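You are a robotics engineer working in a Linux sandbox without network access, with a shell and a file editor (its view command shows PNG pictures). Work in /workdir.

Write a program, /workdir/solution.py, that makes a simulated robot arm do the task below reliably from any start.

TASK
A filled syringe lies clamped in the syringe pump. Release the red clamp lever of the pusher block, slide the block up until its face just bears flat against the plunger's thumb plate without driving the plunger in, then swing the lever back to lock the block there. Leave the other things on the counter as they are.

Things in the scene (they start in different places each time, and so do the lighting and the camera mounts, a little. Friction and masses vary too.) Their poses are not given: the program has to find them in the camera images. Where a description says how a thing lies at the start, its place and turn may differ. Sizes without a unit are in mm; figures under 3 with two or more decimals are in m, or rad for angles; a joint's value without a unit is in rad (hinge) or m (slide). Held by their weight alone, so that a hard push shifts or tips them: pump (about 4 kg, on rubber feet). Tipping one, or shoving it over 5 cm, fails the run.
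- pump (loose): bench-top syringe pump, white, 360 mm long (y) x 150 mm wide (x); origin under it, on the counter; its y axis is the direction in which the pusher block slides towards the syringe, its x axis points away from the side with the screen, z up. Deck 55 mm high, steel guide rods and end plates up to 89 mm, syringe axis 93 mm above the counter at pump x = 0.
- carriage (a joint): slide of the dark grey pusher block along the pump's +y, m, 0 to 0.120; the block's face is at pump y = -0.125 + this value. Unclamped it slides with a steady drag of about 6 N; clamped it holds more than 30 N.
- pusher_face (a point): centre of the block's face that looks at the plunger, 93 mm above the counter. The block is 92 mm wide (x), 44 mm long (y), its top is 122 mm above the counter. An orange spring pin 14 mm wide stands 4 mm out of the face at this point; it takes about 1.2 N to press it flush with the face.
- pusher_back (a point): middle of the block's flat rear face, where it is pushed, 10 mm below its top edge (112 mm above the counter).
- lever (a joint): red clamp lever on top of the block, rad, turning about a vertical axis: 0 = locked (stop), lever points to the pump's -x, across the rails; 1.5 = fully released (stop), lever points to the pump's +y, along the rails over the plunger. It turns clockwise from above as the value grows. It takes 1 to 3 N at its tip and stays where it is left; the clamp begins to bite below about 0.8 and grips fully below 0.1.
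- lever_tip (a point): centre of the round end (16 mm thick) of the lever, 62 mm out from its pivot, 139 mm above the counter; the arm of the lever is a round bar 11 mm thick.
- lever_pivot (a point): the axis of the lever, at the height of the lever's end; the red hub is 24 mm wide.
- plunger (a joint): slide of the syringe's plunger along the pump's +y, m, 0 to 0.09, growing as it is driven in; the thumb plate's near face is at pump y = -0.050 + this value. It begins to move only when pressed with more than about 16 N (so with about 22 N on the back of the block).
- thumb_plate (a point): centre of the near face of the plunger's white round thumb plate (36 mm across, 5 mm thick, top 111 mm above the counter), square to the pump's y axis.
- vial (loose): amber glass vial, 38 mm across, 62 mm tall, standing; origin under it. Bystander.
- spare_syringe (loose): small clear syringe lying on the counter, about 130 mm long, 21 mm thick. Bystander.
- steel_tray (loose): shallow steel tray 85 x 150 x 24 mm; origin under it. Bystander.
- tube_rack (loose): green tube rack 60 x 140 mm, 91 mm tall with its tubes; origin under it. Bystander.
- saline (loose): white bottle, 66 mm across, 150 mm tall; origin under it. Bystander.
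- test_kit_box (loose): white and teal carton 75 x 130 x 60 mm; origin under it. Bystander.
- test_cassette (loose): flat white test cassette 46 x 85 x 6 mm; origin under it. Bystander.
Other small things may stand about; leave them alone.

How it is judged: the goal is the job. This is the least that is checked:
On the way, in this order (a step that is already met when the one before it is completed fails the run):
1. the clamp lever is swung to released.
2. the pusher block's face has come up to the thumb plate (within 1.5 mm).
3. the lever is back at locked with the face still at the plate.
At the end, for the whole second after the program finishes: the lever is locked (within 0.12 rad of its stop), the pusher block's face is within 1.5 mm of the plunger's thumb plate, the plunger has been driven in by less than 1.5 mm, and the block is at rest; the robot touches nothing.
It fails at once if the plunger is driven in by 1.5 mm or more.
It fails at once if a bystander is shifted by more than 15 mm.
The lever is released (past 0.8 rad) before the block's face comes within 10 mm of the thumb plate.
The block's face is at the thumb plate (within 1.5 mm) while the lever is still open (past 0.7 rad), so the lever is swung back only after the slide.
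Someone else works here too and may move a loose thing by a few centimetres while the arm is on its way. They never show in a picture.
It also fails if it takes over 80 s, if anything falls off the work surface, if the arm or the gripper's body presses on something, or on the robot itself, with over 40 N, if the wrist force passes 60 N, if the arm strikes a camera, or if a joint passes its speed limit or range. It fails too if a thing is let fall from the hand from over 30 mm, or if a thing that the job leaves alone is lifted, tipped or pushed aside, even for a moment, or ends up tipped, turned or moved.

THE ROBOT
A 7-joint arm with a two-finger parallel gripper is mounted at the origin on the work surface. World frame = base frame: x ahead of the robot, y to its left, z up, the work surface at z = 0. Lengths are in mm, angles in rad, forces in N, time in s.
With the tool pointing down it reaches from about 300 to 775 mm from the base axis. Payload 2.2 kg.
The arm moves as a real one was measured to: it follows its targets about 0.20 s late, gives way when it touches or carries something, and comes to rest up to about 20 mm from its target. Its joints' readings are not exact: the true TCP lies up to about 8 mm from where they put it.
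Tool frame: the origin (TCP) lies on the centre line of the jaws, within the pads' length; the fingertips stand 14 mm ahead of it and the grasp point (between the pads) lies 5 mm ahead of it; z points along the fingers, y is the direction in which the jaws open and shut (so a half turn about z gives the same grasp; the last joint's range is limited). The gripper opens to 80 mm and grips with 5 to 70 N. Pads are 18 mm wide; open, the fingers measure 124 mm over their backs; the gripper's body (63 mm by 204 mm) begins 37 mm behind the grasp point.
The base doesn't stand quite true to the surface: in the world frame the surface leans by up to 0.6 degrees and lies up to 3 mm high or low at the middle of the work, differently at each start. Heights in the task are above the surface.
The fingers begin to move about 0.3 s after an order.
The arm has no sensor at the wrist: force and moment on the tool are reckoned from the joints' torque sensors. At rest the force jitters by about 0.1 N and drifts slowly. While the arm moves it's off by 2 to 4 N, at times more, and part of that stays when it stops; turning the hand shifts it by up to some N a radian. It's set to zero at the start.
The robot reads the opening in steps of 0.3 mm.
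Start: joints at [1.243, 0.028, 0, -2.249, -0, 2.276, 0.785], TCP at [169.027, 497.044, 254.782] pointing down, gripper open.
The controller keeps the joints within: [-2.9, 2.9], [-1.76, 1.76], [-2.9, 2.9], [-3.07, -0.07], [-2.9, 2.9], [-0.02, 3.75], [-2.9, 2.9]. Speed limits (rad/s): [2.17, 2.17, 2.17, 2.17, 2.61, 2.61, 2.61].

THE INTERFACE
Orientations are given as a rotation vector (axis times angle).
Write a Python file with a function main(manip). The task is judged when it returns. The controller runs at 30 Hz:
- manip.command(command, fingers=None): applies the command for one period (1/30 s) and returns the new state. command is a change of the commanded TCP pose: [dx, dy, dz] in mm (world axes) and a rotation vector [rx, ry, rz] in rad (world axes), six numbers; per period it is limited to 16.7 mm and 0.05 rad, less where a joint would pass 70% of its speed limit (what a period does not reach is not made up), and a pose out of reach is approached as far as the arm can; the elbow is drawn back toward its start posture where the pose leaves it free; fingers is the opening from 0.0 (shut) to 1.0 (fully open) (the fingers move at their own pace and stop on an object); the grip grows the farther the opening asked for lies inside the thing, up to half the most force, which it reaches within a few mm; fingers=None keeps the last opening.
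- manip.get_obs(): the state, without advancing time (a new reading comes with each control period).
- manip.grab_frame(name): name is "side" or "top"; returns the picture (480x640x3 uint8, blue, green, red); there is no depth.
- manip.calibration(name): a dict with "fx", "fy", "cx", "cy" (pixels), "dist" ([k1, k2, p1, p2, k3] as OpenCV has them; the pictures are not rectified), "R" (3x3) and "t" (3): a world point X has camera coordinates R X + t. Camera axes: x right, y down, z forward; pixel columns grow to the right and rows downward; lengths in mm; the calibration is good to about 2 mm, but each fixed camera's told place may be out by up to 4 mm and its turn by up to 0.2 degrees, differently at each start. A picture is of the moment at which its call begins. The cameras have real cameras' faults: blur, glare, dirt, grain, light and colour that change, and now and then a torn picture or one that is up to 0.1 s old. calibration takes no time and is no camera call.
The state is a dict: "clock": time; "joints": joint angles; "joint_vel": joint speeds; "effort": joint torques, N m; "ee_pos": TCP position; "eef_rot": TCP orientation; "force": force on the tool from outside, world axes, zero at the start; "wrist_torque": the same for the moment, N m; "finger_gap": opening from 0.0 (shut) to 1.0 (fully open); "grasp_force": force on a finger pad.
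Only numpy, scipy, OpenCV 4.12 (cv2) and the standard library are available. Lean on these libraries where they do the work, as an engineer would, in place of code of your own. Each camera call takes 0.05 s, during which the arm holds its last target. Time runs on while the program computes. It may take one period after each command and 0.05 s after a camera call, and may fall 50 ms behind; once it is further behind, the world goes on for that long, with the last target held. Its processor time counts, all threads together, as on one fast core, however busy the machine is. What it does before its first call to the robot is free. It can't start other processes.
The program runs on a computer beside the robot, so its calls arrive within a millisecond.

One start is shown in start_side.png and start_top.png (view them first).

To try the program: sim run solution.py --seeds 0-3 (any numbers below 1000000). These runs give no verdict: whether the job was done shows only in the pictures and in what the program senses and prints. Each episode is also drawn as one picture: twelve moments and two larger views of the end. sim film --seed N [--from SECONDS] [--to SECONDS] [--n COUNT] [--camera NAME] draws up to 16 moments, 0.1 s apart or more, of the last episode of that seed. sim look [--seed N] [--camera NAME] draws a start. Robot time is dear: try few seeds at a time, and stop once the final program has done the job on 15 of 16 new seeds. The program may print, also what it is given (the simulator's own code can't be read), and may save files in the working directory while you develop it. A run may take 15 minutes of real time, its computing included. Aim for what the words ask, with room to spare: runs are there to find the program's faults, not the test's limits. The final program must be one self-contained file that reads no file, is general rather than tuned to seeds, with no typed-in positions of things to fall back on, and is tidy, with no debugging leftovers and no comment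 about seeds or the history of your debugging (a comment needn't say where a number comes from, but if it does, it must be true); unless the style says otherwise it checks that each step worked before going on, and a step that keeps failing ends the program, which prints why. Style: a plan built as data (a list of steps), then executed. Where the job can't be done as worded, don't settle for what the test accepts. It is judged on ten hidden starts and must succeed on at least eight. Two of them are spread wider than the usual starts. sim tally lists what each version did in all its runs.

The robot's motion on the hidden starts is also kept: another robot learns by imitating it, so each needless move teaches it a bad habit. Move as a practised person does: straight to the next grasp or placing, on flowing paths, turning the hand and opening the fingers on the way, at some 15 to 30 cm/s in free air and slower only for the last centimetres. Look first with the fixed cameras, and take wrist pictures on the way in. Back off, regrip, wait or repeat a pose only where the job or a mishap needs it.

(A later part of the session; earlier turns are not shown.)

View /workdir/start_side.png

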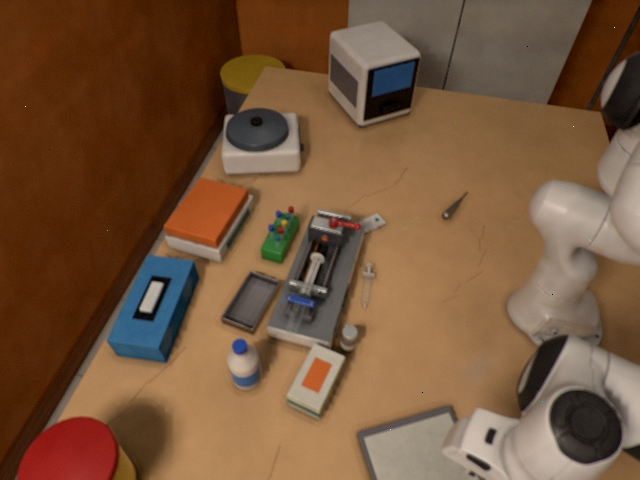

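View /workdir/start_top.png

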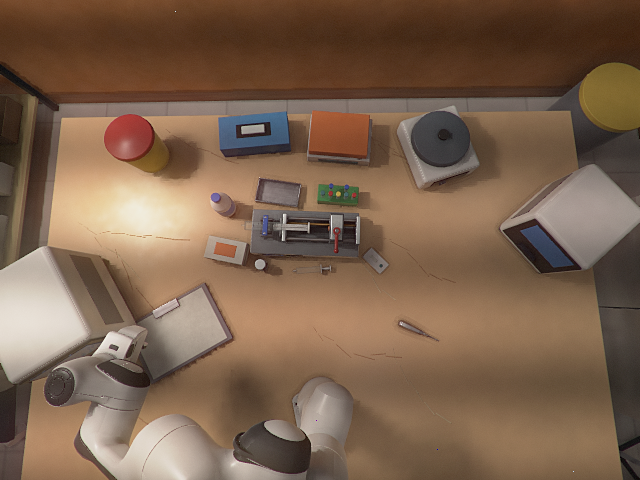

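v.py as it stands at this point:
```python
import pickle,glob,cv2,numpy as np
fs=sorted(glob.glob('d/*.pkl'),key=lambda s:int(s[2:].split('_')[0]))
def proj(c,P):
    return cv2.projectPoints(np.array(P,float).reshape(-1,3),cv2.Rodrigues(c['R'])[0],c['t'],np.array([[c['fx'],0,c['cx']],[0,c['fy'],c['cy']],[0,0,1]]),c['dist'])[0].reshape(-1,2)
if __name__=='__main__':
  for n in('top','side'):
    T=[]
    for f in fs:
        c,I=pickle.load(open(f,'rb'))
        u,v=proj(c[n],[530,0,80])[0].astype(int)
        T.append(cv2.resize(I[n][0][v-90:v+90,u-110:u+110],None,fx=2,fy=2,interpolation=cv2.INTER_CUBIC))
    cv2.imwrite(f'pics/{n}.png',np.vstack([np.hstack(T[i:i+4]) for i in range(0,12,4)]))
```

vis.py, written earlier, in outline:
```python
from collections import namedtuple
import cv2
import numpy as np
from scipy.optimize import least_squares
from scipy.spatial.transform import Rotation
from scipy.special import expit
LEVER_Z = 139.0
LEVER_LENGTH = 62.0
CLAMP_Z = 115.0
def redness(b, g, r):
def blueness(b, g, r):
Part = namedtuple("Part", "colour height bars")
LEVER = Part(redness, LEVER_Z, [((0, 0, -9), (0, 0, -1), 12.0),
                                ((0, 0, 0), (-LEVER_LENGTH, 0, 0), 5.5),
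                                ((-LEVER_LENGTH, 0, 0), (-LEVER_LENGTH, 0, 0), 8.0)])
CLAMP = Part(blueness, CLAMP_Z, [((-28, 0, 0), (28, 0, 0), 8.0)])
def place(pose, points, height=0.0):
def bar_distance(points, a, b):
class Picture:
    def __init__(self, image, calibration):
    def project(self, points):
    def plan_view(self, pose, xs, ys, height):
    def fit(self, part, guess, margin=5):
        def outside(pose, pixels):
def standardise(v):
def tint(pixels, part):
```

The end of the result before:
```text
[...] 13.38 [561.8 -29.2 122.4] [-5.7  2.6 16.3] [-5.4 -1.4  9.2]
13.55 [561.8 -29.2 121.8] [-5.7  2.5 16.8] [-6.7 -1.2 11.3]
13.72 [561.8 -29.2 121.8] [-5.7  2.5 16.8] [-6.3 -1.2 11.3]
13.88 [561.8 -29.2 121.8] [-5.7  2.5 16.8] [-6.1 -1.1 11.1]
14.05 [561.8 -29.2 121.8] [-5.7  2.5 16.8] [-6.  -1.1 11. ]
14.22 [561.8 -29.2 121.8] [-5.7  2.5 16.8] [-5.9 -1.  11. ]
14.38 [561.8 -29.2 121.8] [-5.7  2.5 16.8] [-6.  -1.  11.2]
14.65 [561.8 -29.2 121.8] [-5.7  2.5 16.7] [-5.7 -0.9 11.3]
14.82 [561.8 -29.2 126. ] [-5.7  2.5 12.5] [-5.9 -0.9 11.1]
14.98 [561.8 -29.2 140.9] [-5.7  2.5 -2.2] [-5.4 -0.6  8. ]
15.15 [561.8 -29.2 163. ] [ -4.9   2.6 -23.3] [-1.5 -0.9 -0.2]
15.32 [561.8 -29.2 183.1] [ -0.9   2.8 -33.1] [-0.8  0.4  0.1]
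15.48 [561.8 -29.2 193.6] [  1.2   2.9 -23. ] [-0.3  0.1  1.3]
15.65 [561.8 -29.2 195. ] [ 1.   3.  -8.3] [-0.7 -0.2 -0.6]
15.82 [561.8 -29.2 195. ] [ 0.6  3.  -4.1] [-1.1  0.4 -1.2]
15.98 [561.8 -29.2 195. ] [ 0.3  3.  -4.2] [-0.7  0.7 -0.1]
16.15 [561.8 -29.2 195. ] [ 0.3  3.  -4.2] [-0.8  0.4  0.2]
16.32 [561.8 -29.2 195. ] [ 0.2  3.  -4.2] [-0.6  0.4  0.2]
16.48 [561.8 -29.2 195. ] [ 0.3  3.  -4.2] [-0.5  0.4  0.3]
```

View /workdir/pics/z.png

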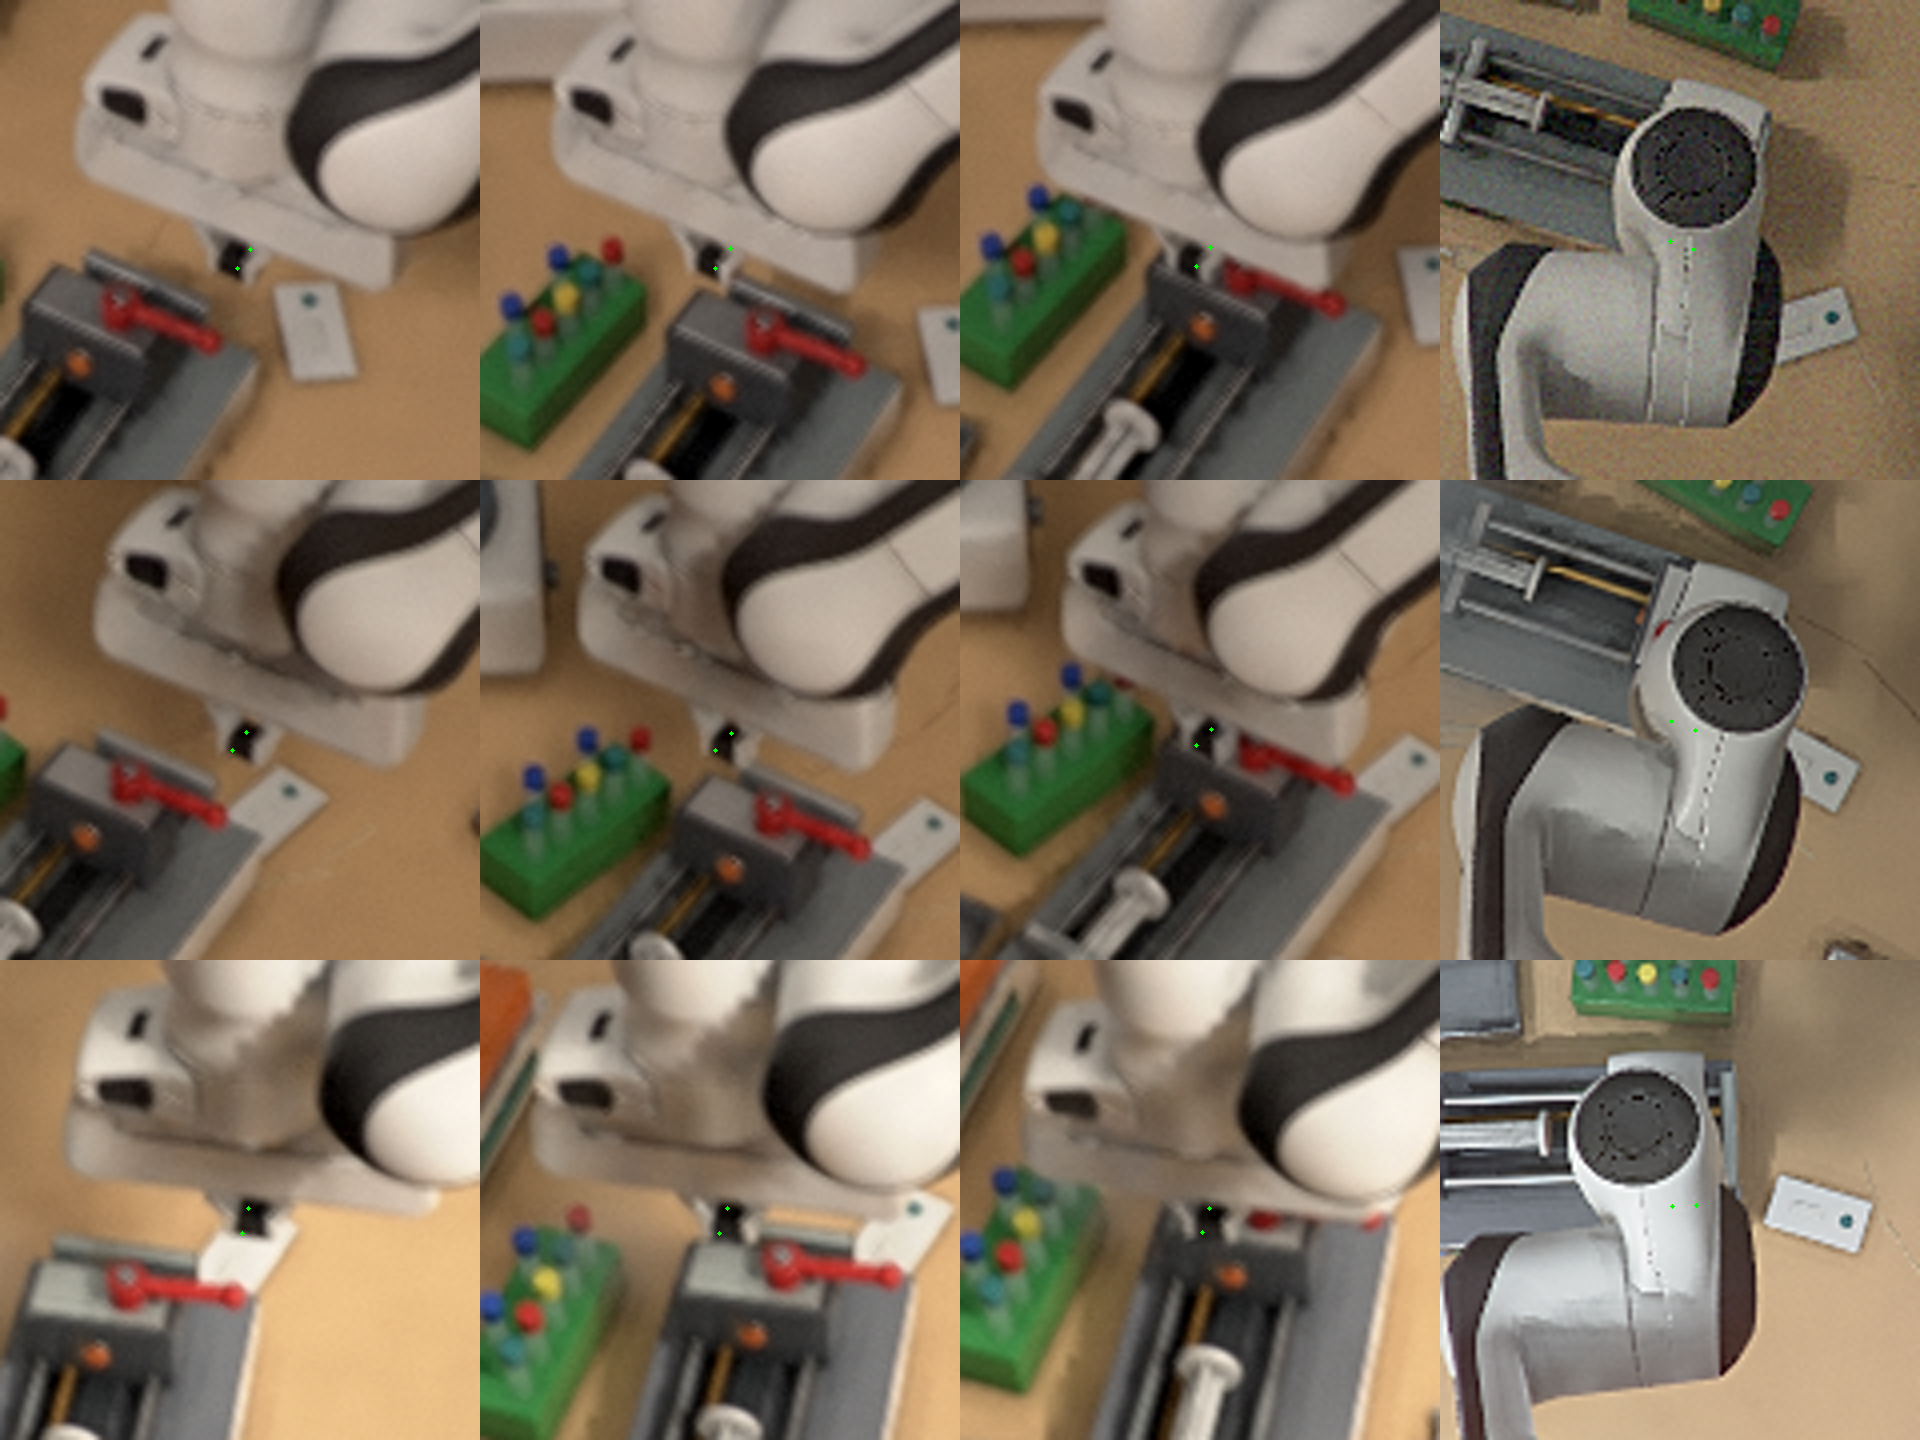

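```bash
cd /workdir; cat > t3.py <<'E'
from v import fs; from vis import *; import pickle
np.set_printoptions(precision=2,suppress=True,linewidth=200)
out=pickle.load(open('fit.pk','rb'))
D=[]
for f,(L,B,yaw) in zip(fs,out):
    c,I=pickle.load(open(f,'rb'))
    for k,n in enumerate(('top','side')):
        p=Picture(np.mean(I[n],0),c[n]); g=L[k][0]
        u,v=p.project(place(g,(0,0,0),139)).astype(int)
        r,cc=np.mgrid[v-45:v+45,u-45:u+45];px=np.stack([cc,r],-1).reshape(-1,2)
        a,b=p.project(place(g,[(0,0,0),(-62,0,0)],139)); px=px[bar_distance(px,a,b)<9]
        sc=p.cal['fx']/(p.cal['R']@place(g,(0,0,0),139)+p.cal['t'])[2]
        D.append((p,px,standardise(tint(p.image[px[:,1],px[:,0]],LEVER)),g,yaw,sc,k))
def res(x):
    z0,z1,rh,zc,rc,rb,rt,s0,s1=x[:9];o=[]
    for i,(p,px,col,g,yaw,sc,k) in enumerate(D):
        pose=(*(g[:2]+x[9+2*i:11+2*i]),yaw)
        d=lambda a,b,r: bar_distance(px,*p.project(place(pose,[a,b],139)))-r*sc
        s=(s0,s1)[k]
        m=np.min([d((0,0,z0),(0,0,z1),rh),d((0,0,0),(-62,0,0),rb),d((-62,0,0),(-62,0,0),rt)],0)
        m=np.maximum(m,-d((0,0,zc),(0,0,zc),rc))
        o.append(standardise(expit(-m/s))-col)
    return np.concatenate(o)
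r=least_squares(res,np.r_[-9,-1,12,7,5,5.5,8,.5,.7,np.zeros(48)],max_nfev=15)
print(r.x[:9],1-r.cost/24);print(r.x[9:].reshape(12,4).mean(0))
E
python3 t3.py
```

```text
[-7.69 -1.23 11.45  8.13  6.16  5.4   7.17  0.17  0.77] 0.9663965556394049
[-0.2   0.05  0.13 -1.13]
```

```bash
cd /workdir; cat > solution.py <<'E'
"""Bring a syringe pump's pusher block up to the plunger and lock it there.

The fixed cameras find the pump by its red lever and blue barrel clamp. The shut fingers then
swing the lever open, push the block from behind and swing the lever back; each of these
strokes ends by feel, against its stop. The job is the list PLAN, which main() executes.

Lengths are in mm. Routes are fingertip positions in the block's frame: origin on the counter
under the lever's pivot, axes those of the pump.
"""
from collections import deque, namedtuple

import cv2
import numpy as np
from scipy.ndimage import gaussian_filter1d
from scipy.optimize import least_squares
from scipy.spatial.transform import Rotation
from scipy.special import expit

cv2.setNumThreads(1)

# The pump, in the block's frame.
LEVER_Z = 139.0
LEVER_LENGTH = 62.0
LEVER_OPEN = 1.5
BLOCK_HALF_LENGTH = 22.0
SYRINGE_X = 15.0
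PLATE_RIM_Z = 110.0
CLAMP_Z = 112.0
CLAMP_Y = (130.0, 275.0)        # range of the barrel clamp's y over the block's travel

# The hand and its routes.
TIP_AHEAD = 14.0                # fingertips ahead of the TCP
FINGER_HALF_WIDTH = 9.0
HOVER_Z = 178.0                 # clear of the lever and of every bystander
OVER_BLOCK_Z = 142.0
SWING_Z = 132.0                 # above the block's top, below the lever's middle
SWING_RADIUS = 53.0
PUSH_Z = 108.0
PUSH_TILT = 0.35                # leans the gripper's body away from the lever's hub

# Speeds, mm/s.
TRAVEL, NEAR, STROKE, FEEL = 280.0, 160.0, 80.0, 20.0

# Forces, N.
LEVER_STOP_FORCE = 7.0
PLATE_FORCE = 5.5               # on top of the block's drag
STROKE_FORCE_LIMIT = 16.0
BUMP_FORCE = 12.0

PERIOD = 1 / 30
ARM_LAG = 0.2
ATTEMPTS = 3
TIME_LIMIT = 70.0


class StepFailed(Exception):
    """A step did not have its effect."""


# ---------------------------------------------------------------- geometry

def place(pose, points, height=0.0):
    """World coordinates of points given in the frame of a planar pose (x, y, turn)."""
    c, s = np.cos(pose[2]), np.sin(pose[2])
    axes = np.array([[c, s, 0], [-s, c, 0], [0, 0, 1]])
    return np.asarray(points, float) @ axes + (pose[0], pose[1], height)


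def wrap(angle):
    return (angle + np.pi) % (2 * np.pi) - np.pi


def standardise(values):
    values = values - values.mean()
    return values / (np.linalg.norm(values) + 1e-9)


def segment_distance(points, a, b):
    along = np.clip((points - a) @ (b - a) / max((b - a) @ (b - a), 1e-9), 0, 1)
    return np.linalg.norm(points - a - along[..., None] * (b - a), axis=-1)


# ---------------------------------------------------------------- vision

class Part:
    """A coloured part: round bars (end, end, radius); one of negative radius is cut out."""

    def __init__(self, colour, height, bars):
        self.colour, self.height = colour, height
        self.ends = np.array([bar[:2] for bar in bars], float)
        self.radii = np.array([bar[2] for bar in bars], float)

    def tint(self, pixels):
        """How strongly BGR pixels show the part's colour."""
        return self.colour(*np.moveaxis(np.log(pixels.astype(np.float32) + 100), -1, 0))

    def outside(self, points, ends, scale=1.0):
        """Signed distance of 2-D points from the outline of the part drawn between ends."""
        distance = np.full(points.shape[:-1], np.inf)
        for (a, b), radius in zip(ends, self.radii * scale):
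            gap = segment_distance(points, a, b) - abs(radius)
            distance = np.minimum(distance, gap) if radius > 0 else np.maximum(distance, -gap)
        return distance


LEVER = Part(lambda b, g, r: r - g - np.maximum(g - b, 0), LEVER_Z,
             [((0, 0, -8), (0, 0, -1), 11.5),
              ((0, 0, 0), (-LEVER_LENGTH, 0, 0), 5.5),
              ((-LEVER_LENGTH, 0, 0), (-LEVER_LENGTH, 0, 0), 7.5),
              ((0, 0, 8), (0, 0, 8), -6.0)])
CLAMP = Part(lambda b, g, r: b - (g + r) / 2, CLAMP_Z, [((-26, 0, 0), (26, 0, 0), 8.0)])
GOOD_MATCH = 0.7


class Picture:
    """A camera frame with its calibration."""

    def __init__(self, image, calibration):
        self.image, self.cal = image, calibration

    def project(self, points):
        """Pixels of world points (cv2.projectPoints is too slow for whole grids)."""
        cal = self.cal
        local = points @ cal["R"].T + cal["t"]
        x, y = local[..., 0] / local[..., 2], local[..., 1] / local[..., 2]
        k1, k2, p1, p2, k3 = cal["dist"]
        r2 = x * x + y * y
        radial = 1 + r2 * (k1 + r2 * (k2 + r2 * k3))
        u = x * radial + 2 * p1 * x * y + p2 * (r2 + 2 * x * x)
        v = y * radial + 2 * p2 * x * y + p1 * (r2 + 2 * y * y)
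        return np.stack([cal["fx"] * u + cal["cx"], cal["fy"] * v + cal["cy"]], -1)

    def plan_view(self, pose, xs, ys, height):
        """The picture resampled on a level grid in the frame of pose, indexed [x, y]."""
        grid = np.stack(np.meshgrid(xs, ys, [0.0], indexing="ij"), -1)[:, :, 0]
        pixels = self.project(place(pose, grid, height)).astype(np.float32)
        return cv2.remap(self.image, pixels, None, cv2.INTER_LINEAR,
                         borderMode=cv2.BORDER_REPLICATE)

    def fit(self, part, guess):
        """Refine a part's planar pose; returns it and its correlation with the picture."""
        centre = place(guess, (0, 0, 0), part.height)
        scale = self.cal["fx"] / (self.cal["R"] @ centre + self.cal["t"])[2]

        def outside(pose, pixels):
            return part.outside(pixels, self.project(place(pose, part.ends, part.height)), scale)

        size = self.image.shape[1::-1]
        pixels = np.mgrid[-40:41, -40:41].reshape(2, -1).T + self.project(centre).astype(int)
        pixels = pixels[np.all((pixels >= 0) & (pixels < size), 1) & (outside(guess, pixels) < 5)]
        if len(pixels) < 50:
            return guess, 0.0
        seen = standardise(part.tint(self.image[pixels[:, 1], pixels[:, 0]]))
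        result = least_squares(lambda pose: standardise(expit(-outside(pose, pixels) / 0.6)) - seen,
                               guess, x_scale=(1, 1, 0.02), ftol=3e-3, max_nfev=8)
        return result.x, 1 - result.cost

    def plate_edge(self, block, ys):
        """Rise in brightness along the syringe's axis, strongest at the thumb plate's rim."""
        strip = self.plan_view(block, SYRINGE_X + np.arange(-7.0, 5.0), ys, PLATE_RIM_Z)
        profile = np.log(strip[..., :2].mean((0, 2)) + 20)
        return gaussian_filter1d(profile, 4, order=1, mode="nearest")


def search(pictures, part, area, reach, turns):
    """Best template match of a part within reach (x, y) of the pose area, over all pictures."""
    step, half = 4.0, 20
    xs, ys = (step * np.arange(-(r // step) - half, r // step + half + 1) for r in reach)
    views = [part.tint(picture.plan_view(area, xs, ys, part.height)) for picture in pictures]
    cells = step * np.moveaxis(np.mgrid[-half:half + 1, -half:half + 1], 0, -1)
    matches = []
    for turn in turns:
        outside = part.outside(cells, place((0, 0, turn), part.ends)[..., :2])
        mask = (outside < 14).astype(np.float32)
        template = np.zeros_like(mask)
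        template[mask > 0] = standardise(expit(-outside[mask > 0] / 2))
        score = 0
        for view in views:
            match, total, squares = (cv2.matchTemplate(image, kernel, cv2.TM_CCORR) for image, kernel
                                     in ((view, template), (view, mask), (view ** 2, mask)))
            # The floor under the variance keeps plain surfaces from matching by their grain.
            variance = np.maximum(squares - total ** 2 / mask.sum(), 0) + mask.sum() * 0.02 ** 2
            score = score + match / np.sqrt(variance)
        i, j = np.unravel_index(np.argmax(score), score.shape)
        x, y, _ = place(area, (xs[i + half], ys[j + half], 0))
        matches.append((score[i, j], x, y, area[2] + turn))
    return np.array(max(matches)[1:])


# block: planar pose of the block's frame; lever: its angle; clamp_y: the barrel clamp's y.
Sighting = namedtuple("Sighting", "block lever clamp_y")


def sight(picture, lever_guess, clamp_guess):
    """What one picture says about the pump, or None if it does not show both landmarks."""
    lever, lever_match = picture.fit(LEVER, lever_guess)
    clamp, clamp_match = picture.fit(CLAMP, clamp_guess)
    dx, dy = clamp[:2] - lever[:2]
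    if min(lever_match, clamp_match) < GOOD_MATCH or np.hypot(dx, dy) < CLAMP_Y[0] - 20:
        return None
    clamp_y = np.sqrt(dx * dx + dy * dy - SYRINGE_X ** 2)
    yaw = wrap(np.arctan2(-dx, dy) + np.arctan2(SYRINGE_X, clamp_y))
    if abs(wrap(yaw - clamp[2])) > 0.25:
        return None
    return Sighting(np.array([lever[0], lever[1], yaw]), wrap(yaw - lever[2]), clamp_y)


class Pump:
    """What is known of the pump: its block's pose, the lever's angle and the gap to close."""

    def __init__(self, manip):
        self.manip = manip
        self.calibration = {name: manip.calibration(name) for name in ("top", "side")}
        self.block = self.lever = self.gap = None
        self.side_offset = None     # from where the side camera sees the block to where it is
        self.plate_to_clamp = None

    def picture(self, name):
        return Picture(self.manip.grab_frame(name), self.calibration[name])

    def survey(self):
        """Find the pump anywhere in the arm's reach, with both cameras."""
        pictures = top, side = [self.picture(name) for name in ("top", "side")]
        lever = search(pictures, LEVER, (540, 0, 0), (240, 440), np.radians(np.arange(-180, 180, 12)))
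        ahead = (*place(lever, (SYRINGE_X, np.mean(CLAMP_Y), 0))[:2], lever[2])
        clamp = search(pictures, CLAMP, ahead, (60, np.ptp(CLAMP_Y) / 2), [0.0])
        views = [(picture, sight(picture, lever, clamp)) for picture in pictures]
        seen = {picture: sighting for picture, sighting in views if sighting}
        if not seen:
            raise StepFailed("the pump's lever and barrel clamp are not in the pictures")
        blocks = np.array([sighting.block for sighting in seen.values()])
        if np.any(np.ptp(blocks, axis=0) > (20, 25, 0.1)):
            raise StepFailed("the cameras disagree about the pump")
        # The top camera counts for more: its reading depends less on the counter's height.
        self.block = np.average(blocks, axis=0, weights=[2 if p is top else 1 for p in seen])
        self.side_offset = self.block - seen[side].block if side in seen else np.zeros(3)
        self.lever = next(iter(seen.values())).lever
        clamp_y = seen.get(side, seen.get(top)).clamp_y
        ys = np.arange(BLOCK_HALF_LENGTH + 12, clamp_y - 80, 0.5)
        edge = sum(picture.plate_edge(sighting.block, ys) for picture, sighting in seen.items())
        plate_y = ys[np.argmax(edge)]
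        self.gap = plate_y - BLOCK_HALF_LENGTH
        self.plate_to_clamp = clamp_y - plate_y

    def glance(self, lever_angles, reach=60):
        """Update from the side camera, which sees under the arm; False if it cannot tell."""
        picture = self.picture("side")
        block = self.block - self.side_offset
        clamp_y = self.gap + BLOCK_HALF_LENGTH + self.plate_to_clamp
        ahead = (*place(block, (SYRINGE_X, clamp_y, 0))[:2], block[2])
        seen = sight(picture,
                     search([picture], LEVER, block, (reach, reach), -np.asarray(lever_angles)),
                     search([picture], CLAMP, ahead, (reach, reach), [0.0]))
        if seen:
            self.block = seen.block + self.side_offset
            self.lever = seen.lever
            self.gap = seen.clamp_y - self.plate_to_clamp - BLOCK_HALF_LENGTH
        return seen is not None


# ---------------------------------------------------------------- motion

# A point of a route, the speed on the way to it and the hand's backward lean there.
Waypoint = namedtuple("Waypoint", "x y z speed tilt", defaults=[0.0])
Reading = namedtuple("Reading", "clock aim tip force")


class Arm:
    """Leads the fingertips along routes, smoothing the corners and trimming out the arm's sag."""

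    def __init__(self, manip):
        self.manip = manip
        state = manip.get_obs()
        self.sent_position = state["ee_pos"].copy()
        self.sent_turn = Rotation.from_rotvec(state["eef_rot"])
        self.lead = self.fingertips(state)      # runs along the route; the aim is its running mean
        self.lead_turn = self.sent_turn
        self.speed = 0.0
        self.recent = deque([(self.lead, self.lead_turn.as_quat())] * 6, maxlen=6)
        self.trim = np.zeros(3)
        self.trim_from = 0.0
        self.log = deque([Reading(state["clock"], self.lead, self.lead, state["force"])], maxlen=60)

    @staticmethod
    def fingertips(state):
        return state["ee_pos"] + Rotation.from_rotvec(state["eef_rot"]).apply((0, 0, TIP_AHEAD))

    @property
    def tip(self):
        return self.log[-1].tip

    def force(self, periods=3):
        return np.mean([reading.force for reading in list(self.log)[-periods:]], axis=0)

    def stalled(self, direction):
        return abs((self.tip - self.log[-5].tip) @ direction) < 0.5

    def tick(self, pushing=None):
        """Send one period's command. No trim is learnt along the direction of a push."""
        self.recent.append((self.lead, self.lead_turn.as_quat()))
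        points, turns = zip(*self.recent)
        aim, turn = np.mean(points, axis=0), Rotation.from_quat(turns).mean()
        shift = aim + self.trim - turn.apply((0, 0, TIP_AHEAD)) - self.sent_position
        shift *= min(1.0, 15.0 / (np.linalg.norm(shift) + 1e-9))
        twist = (turn * self.sent_turn.inv()).as_rotvec()
        twist *= min(1.0, 0.04 / (np.linalg.norm(twist) + 1e-9))
        state = self.manip.command(np.r_[shift, twist], 0.0)
        self.sent_position = self.sent_position + shift
        self.sent_turn = Rotation.from_rotvec(twist) * self.sent_turn
        self.log.append(Reading(state["clock"], aim, self.fingertips(state), state["force"]))

        clocks, aims, _, _ = map(np.array, zip(*self.log))
        due = [np.interp(state["clock"] - ARM_LAG + PERIOD / 2, clocks, axis) for axis in aims.T]
        error = due - self.tip
        if pushing is not None:
            error -= pushing * (error @ pushing)
        if state["clock"] >= self.trim_from:
            self.trim = np.clip(self.trim + 2.5 * PERIOD * np.clip(error, -6, 6), -20, 20)

    def ease_off(self):
        """Stop leaning on what the fingers have met."""
        self.lead, self.speed = self.tip, 0.0
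        self.trim_from = self.log[-1].clock + 0.5

    def settle(self, seconds):
        self.speed = 0.0
        for _ in range(round(seconds / PERIOD)):
            self.tick()

    def run(self, block, route, pushing=False, end_speed=STROKE):
        """Advance along a route; yields the direction of travel after each period."""
        acceleration = 700.0
        down = Rotation.from_matrix([[0, 1, 0], [1, 0, 0], [0, 0, -1]])
        next_speeds = [waypoint.speed for waypoint in route[1:]] + [end_speed]
        left = 0.0
        for waypoint, next_speed in zip(route, next_speeds):
            start, start_turn = self.lead, self.lead_turn
            way = place(block, waypoint[:3]) - start
            length = max(np.linalg.norm(way), 1e-6)
            end_turn = Rotation.from_euler("xz", (waypoint.tilt, block[2])) * down
            twist = (end_turn * start_turn.inv()).as_rotvec()
            done = -left
            while True:
                braking = np.sqrt(next_speed ** 2 + 2 * acceleration * (length - done))
                self.speed = min(self.speed + acceleration * PERIOD, waypoint.speed, braking)
                if done + self.speed * PERIOD >= length:
                    break
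                done += self.speed * PERIOD
                self.lead = start + way * done / length
                self.lead_turn = Rotation.from_rotvec(twist * done / length) * start_turn
                self.tick(way / length if pushing else None)
                yield way / length
            left = length - done
            self.lead, self.lead_turn = start + way, end_turn

    def move(self, block, route, end_speed=STROKE):
        """Follow a route through free air."""
        for direction in self.run(block, route, end_speed=end_speed):
            if -self.force() @ direction > BUMP_FORCE:
                self.ease_off()
                raise StepFailed("the hand bumped into something")

    def stroke(self, block, route, stop_force):
        """Push along a route until the fingers stand still against stop_force() newtons."""
        unloaded = self.force(8)
        loads = []
        for direction in self.run(block, route, pushing=True, end_speed=FEEL):
            load = (unloaded - self.force()) @ direction
            loads.append(load)
            if load > STROKE_FORCE_LIMIT or (self.stalled(direction) and load > stop_force(loads)):
                self.ease_off()
                return
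        self.ease_off()
        raise StepFailed("the fingers met no stop")

    def tip_in(self, block):
        """The fingertips' position in the block's frame."""
        return place((0, 0, -block[2]), self.tip - (block[0], block[1], 0))
E
echo
```

```bash
cd /workdir; cat >> solution.py <<'E'


# ---------------------------------------------------------------- routes

def on_swing(angle, speed, radius=SWING_RADIUS):
    """The waypoint at swinging height in the direction the lever has at this angle."""
    return Waypoint(-radius * np.cos(angle), radius * np.sin(angle), SWING_Z, speed)


def behind_lever(pump):
    return on_swing(pump.lever - 0.55, STROKE, radius=LEVER_LENGTH)


def route_to_pump(pump):
    return [behind_lever(pump)._replace(z=HOVER_Z, speed=TRAVEL)]


def route_behind_lever(pump):
    return [behind_lever(pump)._replace(z=HOVER_Z, speed=NEAR), behind_lever(pump)]


def route_release(pump):
    arc = [on_swing(angle, STROKE) for angle in np.arange(min(pump.lever, 1.2) - 0.2, 1.05, 0.1)]
    return arc + [on_swing(1.2, STROKE), Waypoint(-12, 52, SWING_Z, FEEL), Waypoint(16, 52, SWING_Z, FEEL)]


def route_round_block(pump):
    return [Waypoint(-36, 40, OVER_BLOCK_Z, NEAR), Waypoint(-36, -30, OVER_BLOCK_Z, NEAR, PUSH_TILT / 2)]


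def route_behind_block(pump):
    return [Waypoint(-15, -54, OVER_BLOCK_Z - 6, NEAR, PUSH_TILT * 0.75),
            Waypoint(SYRINGE_X, -54, PUSH_Z, STROKE, PUSH_TILT)]


def route_slide(pump):
    at_plate = pump.gap - BLOCK_HALF_LENGTH - FINGER_HALF_WIDTH
    return [Waypoint(SYRINGE_X, at_plate - 4, PUSH_Z, STROKE, PUSH_TILT),
            Waypoint(SYRINGE_X, at_plate + 38, PUSH_Z, FEEL, PUSH_TILT)]


def route_over_block(pump):
    return [Waypoint(SYRINGE_X + 4, -42, PUSH_Z + 8, STROKE, PUSH_TILT),
            Waypoint(38, -42, OVER_BLOCK_Z + 4, NEAR, PUSH_TILT / 2)]


def route_beside_lever(pump):
    start = on_swing(pump.lever + 0.75, NEAR, radius=LEVER_LENGTH)
    return [start._replace(y=start.y - 20, z=OVER_BLOCK_Z), start]


def route_lock(pump):
    arc = [on_swing(angle, STROKE) for angle in np.arange(pump.lever + 0.45, 0.5, -0.1)]
    return arc + [on_swing(0.4, STROKE), Waypoint(-53, 13, SWING_Z, FEEL), Waypoint(-53, -15, SWING_Z, FEEL)]


def route_withdraw(pump):
    return [Waypoint(-56, 27, SWING_Z + 6, STROKE), Waypoint(-60, 24, HOVER_Z, NEAR),
            Waypoint(-62, 12, HOVER_Z + 35, NEAR)]


# ---------------------------------------------------------------- actions

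def fly(arm, pump, route):
    arm.move(pump.block, route)


def fly_and_stop(arm, pump, route):
    arm.move(pump.block, route, end_speed=FEEL)
    arm.settle(0.3)


def swing(arm, pump, route):
    arm.stroke(pump.block, route, lambda loads: LEVER_STOP_FORCE)


def slide(arm, pump, route):
    arm.stroke(pump.block, route, lambda loads: np.clip(np.median(loads), 6, 9) + PLATE_FORCE)


# ---------------------------------------------------------------- checks

ANY_LEVER_ANGLE = np.arange(0, 1.6, 0.25)


def pump_in_sight(arm, pump):
    pump.glance(pump.lever + np.array([-0.2, 0, 0.2]), reach=80)


def pump_unmoved(arm, pump):
    before = pump.block
    pump.glance(pump.lever + np.array([-0.2, 0, 0.2]))
    if np.linalg.norm(pump.block[:2] - before[:2]) > 10:
        raise StepFailed("the pump has been moved")


def felt_open(arm, pump):
    pump.lever = LEVER_OPEN


def seen_open(arm, pump):
    if pump.glance(ANY_LEVER_ANGLE, reach=30) and pump.lever < LEVER_OPEN - 0.15:
        raise StepFailed(f"the lever stands at {pump.lever:.2f} rad")


def at_plate(arm, pump):
    pump.block = np.r_[place(pump.block, (0, pump.gap, 0))[:2], pump.block[2]]
    pump.gap = 0.0
    if pump.glance([pump.lever], reach=60) and pump.gap > 4:
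        raise StepFailed(f"the block is {pump.gap:.0f} mm short of the plate")


def felt_locked(arm, pump):
    pump.lever = 0.0


def seen_locked(arm, pump):
    if pump.glance(ANY_LEVER_ANGLE, reach=30) and pump.lever > 0.12:
        raise StepFailed(f"the lever stands at {pump.lever:.2f} rad")


# ---------------------------------------------------------------- plan

# After a failure the hand lifts clear and the plan resumes at the step named by redo.
Step = namedtuple("Step", "name action route check redo")
PLAN = [
    Step("go to the pump", fly, route_to_pump, pump_in_sight, "go to the pump"),
    Step("get behind the lever", fly, route_behind_lever, pump_unmoved, "go to the pump"),
    Step("release the lever", swing, route_release, felt_open, "go to the pump"),
    Step("go round the block", fly, route_round_block, seen_open, "go to the pump"),
    Step("get behind the block", fly, route_behind_block, None, "get behind the block"),
    Step("slide the block", slide, route_slide, at_plate, "get behind the block"),
    Step("rise over the block", fly, route_over_block, None, "get beside the lever"),
    Step("get beside the lever", fly, route_beside_lever, None, "get beside the lever"),
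    Step("lock the lever", swing, route_lock, felt_locked, "get beside the lever"),
    Step("withdraw", fly_and_stop, route_withdraw, seen_locked, "get beside the lever"),
]


def main(manip):
    pump = Pump(manip)
    pump.survey()
    arm = Arm(manip)
    for step in PLAN:
        step.action(arm, pump, step.route(pump))
        TRACE(step, arm, pump)
        if step.check:
            step.check(arm, pump)
E
cat > dev.py <<'E'

import pickle,os,time
np.set_printoptions(precision=2,suppress=True,linewidth=200)
_main=main; _G={}
def TRACE(step,arm,pump):
    print('%5.2f %-22s tip'%(arm.log[-1].clock,step.name),arm.tip_in(pump.block),'F',place((0,0,-pump.block[2]),arm.force()),'trim',arm.trim)
    _G.update(arm=arm,pump=pump); _G.setdefault('marks',[]).append((arm.log[-1].clock,step.name,pump.block.copy(),arm.tip.copy()))
_gl=Pump.glance
def gl(self,*a,**k):
    t=time.process_time();b=self.block;r=_gl(self,*a,**k)
    print('        glance',r,'moved',place((0,0,-b[2]),np.r_[self.block[:2]-b[:2],0])[:2],'dyaw %.3f lever %.3f gap %.1f  cpu %.3f'%(self.block[2]-b[2],self.lever,self.gap,time.process_time()-t));return r
Pump.glance=gl
_sv=Pump.survey
def sv(self):
    _sv(self);print('survey',self.block,self.side_offset,'lever %.3f gap %.1f'%(self.lever,self.gap))
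Pump.survey=sv
class M:
    def __init__(s,m): s.m=m;s.log=[];s.ims=[]
    def __getattr__(s,k): return getattr(s.m,k)
    def command(s,c,f=None):
        o=s.m.command(c,f);s.log.append(dict(o,c=c));return o
    def grab_frame(s,n):
        t=s.m.get_obs();i=s.m.grab_frame(n);s.ims.append((n,t,i));return i
def main(manip):
    m=M(manip)
    try:
        _main(m)
        if PROBE:
            arm,pump=_G['arm'],_G['pump']
            b=pump.block; y0=place((0,0,-b[2]),[k for k in _G['marks'] if k[1]=='slide the block'][-1][3]-(b[0],b[1],0))[1]
            arm.move(b,[Waypoint(15,-54,178,NEAR,PUSH_TILT),Waypoint(15,-54,PUSH_Z,STROKE,PUSH_TILT)]);arm.settle(.4)
            arm.stroke(b,[Waypoint(15,10,PUSH_Z,FEEL,PUSH_TILT)],lambda l:11.5)
            dy=arm.tip_in(b)[1]-y0
            arm.move(b,[Waypoint(15,-50,PUSH_Z+5,STROKE,PUSH_TILT),Waypoint(38,-50,155,STROKE),Waypoint(40,0,155,STROKE)]);arm.settle(.4)
            arm.stroke(b,[Waypoint(40,0,95,FEEL)],lambda l:5)
            print('PROBE back dy %.2f  top z %.1f'%(dy,arm.tip[2]-122))
            arm.move(b,[Waypoint(40,0,190,STROKE)])
    finally:
        cal={n:manip.calibration(n) for n in('top','side')}
        name='e/r%d.pk'%int(abs(cal['top']['t'][0])*1000);print(name)
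        pickle.dump((cal,m.log,m.ims,_G.get('marks')),open('/workdir/'+name,'wb'))
E
cat > go.sh <<'E'
(cat solution.py; echo "PROBE=${2:-0}"; cat dev.py) > devrun.py; sim run devrun.py --seeds $1
E
bash go.sh 0-1 1
```

```text
seed 0: ran (25.29 s, 0.28 s of it while the program computed)
  peaks (forces smoothed over 0.04 s; joint_speed as a share of its limit): {'wrist_N': 12.85, 'joint_speed': 0.4}
  printed:
    survey [ 482.81 -127.52   -0.34] [ 3.95 -0.6  -0.  ] lever 0.008 gap 85.5
     3.08 go to the pump         tip [-99.03  11.82 186.12] F [-1.36  0.97 -0.16] trim [ 8.89 -7.47 -4.94]
            glance True moved [-0.05  0.06] dyaw 0.000 lever -0.007 gap 85.4  cpu 0.108
     3.69 get behind the lever   tip [-48.75 -33.58 153.91] F [-0.52 -0.43 -0.62] trim [10.66 -8.15 -5.14]
            glance True moved [-0.01  0.06] dyaw -0.000 lever -0.008 gap 85.4  cpu 0.097
     6.04 release the lever      tip [-20.15  51.42 132.57] F [-8.33 -6.07  3.38] trim [ 4.12 10.78 -0.85]
     6.71 go round the block     tip [-33.75  30.67 135.3 ] F [-1.46  2.46 -0.23] trim [1.12 7.78 2.15]
            glance True moved [ 0.97 16.65] dyaw 0.005 lever 1.485 gap 68.7  cpu 0.101
     7.42 get behind the block   tip [-14.05 -53.9  134.04] F [-1.25  0.07  1.97] trim [ 3.25 -1.48  0.45]
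     9.96 slide the block        tip [ 14.28  35.63 105.95] F [ -4.42 -13.42  -0.04] trim [14.61 -6.11  9.66]
            glance True moved [-0.17  0.61] dyaw -0.001 lever 1.523 gap -0.5  cpu 0.081
    10.47 rise over the block    tip [ 31.29 -40.01 118.56] F [-1.47  0.63  1.56] trim [14.11 -5.81  9.45]
    11.07 get beside the lever   tip [ 41.75  13.63 149.8 ] F [-1.16 -0.64 -0.15] trim [ 5.34 -2.98  4.82]
    14.07 lock the lever         tip [-55.72  14.03 132.22] F [-5.    8.15  3.11] trim [ 2.23  3.75 -1.03]
    15.14 withdraw               tip [-60.29  19.33 212.35] F [-1.42 -0.93  0.5 ] trim [-2.87 -3.78  6.88]
            glance True moved [-0.05  0.3 ] dyaw 0.001 lever -0.007 gap -0.8  cpu 0.073
    PROBE back dy 0.09  top z 5.9
    e/r21697.pk
seed 1: stopped at 13.35 s: the program stopped with an error, or used up its computing time (13.35 s, 0.12 s of it while the program computed)
  peaks (forces smoothed over 0.04 s; joint_speed as a share of its limit): {'wrist_N': 14.94, 'joint_speed': 0.35}
  printed:
    Traceback (most recent call last):
      File "/workdir/devrun.py", line 554, in main
        _main(m)
        ~~~~~^^^
      File "/workdir/devrun.py", line 523, in main
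        step.action(arm, pump, step.route(pump))
        ~~~~~~~~~~~^^^^^^^^^^^^^^^^^^^^^^^^^^^^^
      File "/workdir/devrun.py", line 452, in swing
        arm.stroke(pump.block, route, lambda loads: LEVER_STOP_FORCE)
        ~~~~~~~~~~^^^^^^^^^^^^^^^^^^^^^^^^^^^^^^^^^^^^^^^^^^^^^^^^^^^
      File "/workdir/devrun.py", line 374, in stroke
        raise StepFailed("the fingers met no stop")
    program.StepFailed: the fingers met no stop
    survey [555.25  91.16   0.02] [-0.97  3.7   0.  ] lever 0.004 gap 61.5
     2.45 go to the pump         tip [-96.04  12.35 186.82] F [ 1.59  2.61 -0.31] trim [ 6.16  2.13 -4.34]
            glance True moved [ 0.17 -0.1 ] dyaw -0.000 lever 0.010 gap 61.6  cpu 0.132
     3.07 get behind the lever   tip [-52.75 -30.31 153.24] F [2.38 2.63 0.33] trim [11.16  1.15 -3.65]
            glance True moved [-0.21  0.23] dyaw -0.001 lever 0.001 gap 61.4  cpu 0.067
     5.35 release the lever      tip [-19.61  57.18 131.11] F [-5.63  3.1   2.99] trim [4.05 0.59 0.56]
     6.05 go round the block     tip [-27.99  15.87 136.49] F [ 2.12  3.06 -1.1 ] trim [ 0.55 -2.21  4.02]
            glance True moved [-0.07  4.29] dyaw -0.000 lever 1.500 gap 57.1  cpu 0.081
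     6.80 get behind the block   tip [-14.24 -54.66 132.43] F [ 2.26  0.78 -0.63] trim [1.49 3.18 0.85]
     9.17 slide the block        tip [ 14.72  21.58 106.42] F [ -4.8  -12.2   -2.56] trim [17.44  3.59  8.94]
            glance True moved [0.95 2.19] dyaw 0.004 lever 1.481 gap -2.3  cpu 0.040
     9.65 rise over the block    tip [ 29.23 -40.13 118.94] F [ 1.55  1.57 -1.59] trim [17.44  3.59  8.94]
    10.25 get beside the lever   tip [ 43.72  13.4  148.97] F [ 2.56  1.71 -1.05] trim [ 8.48 -1.83  4.34]
    e/r930.pk
seed 0 drawn, picture: /workdir/pics/film_17_0.png
seed 1 drawn, picture: /workdir/pics/film_17_1.png
2 run
```

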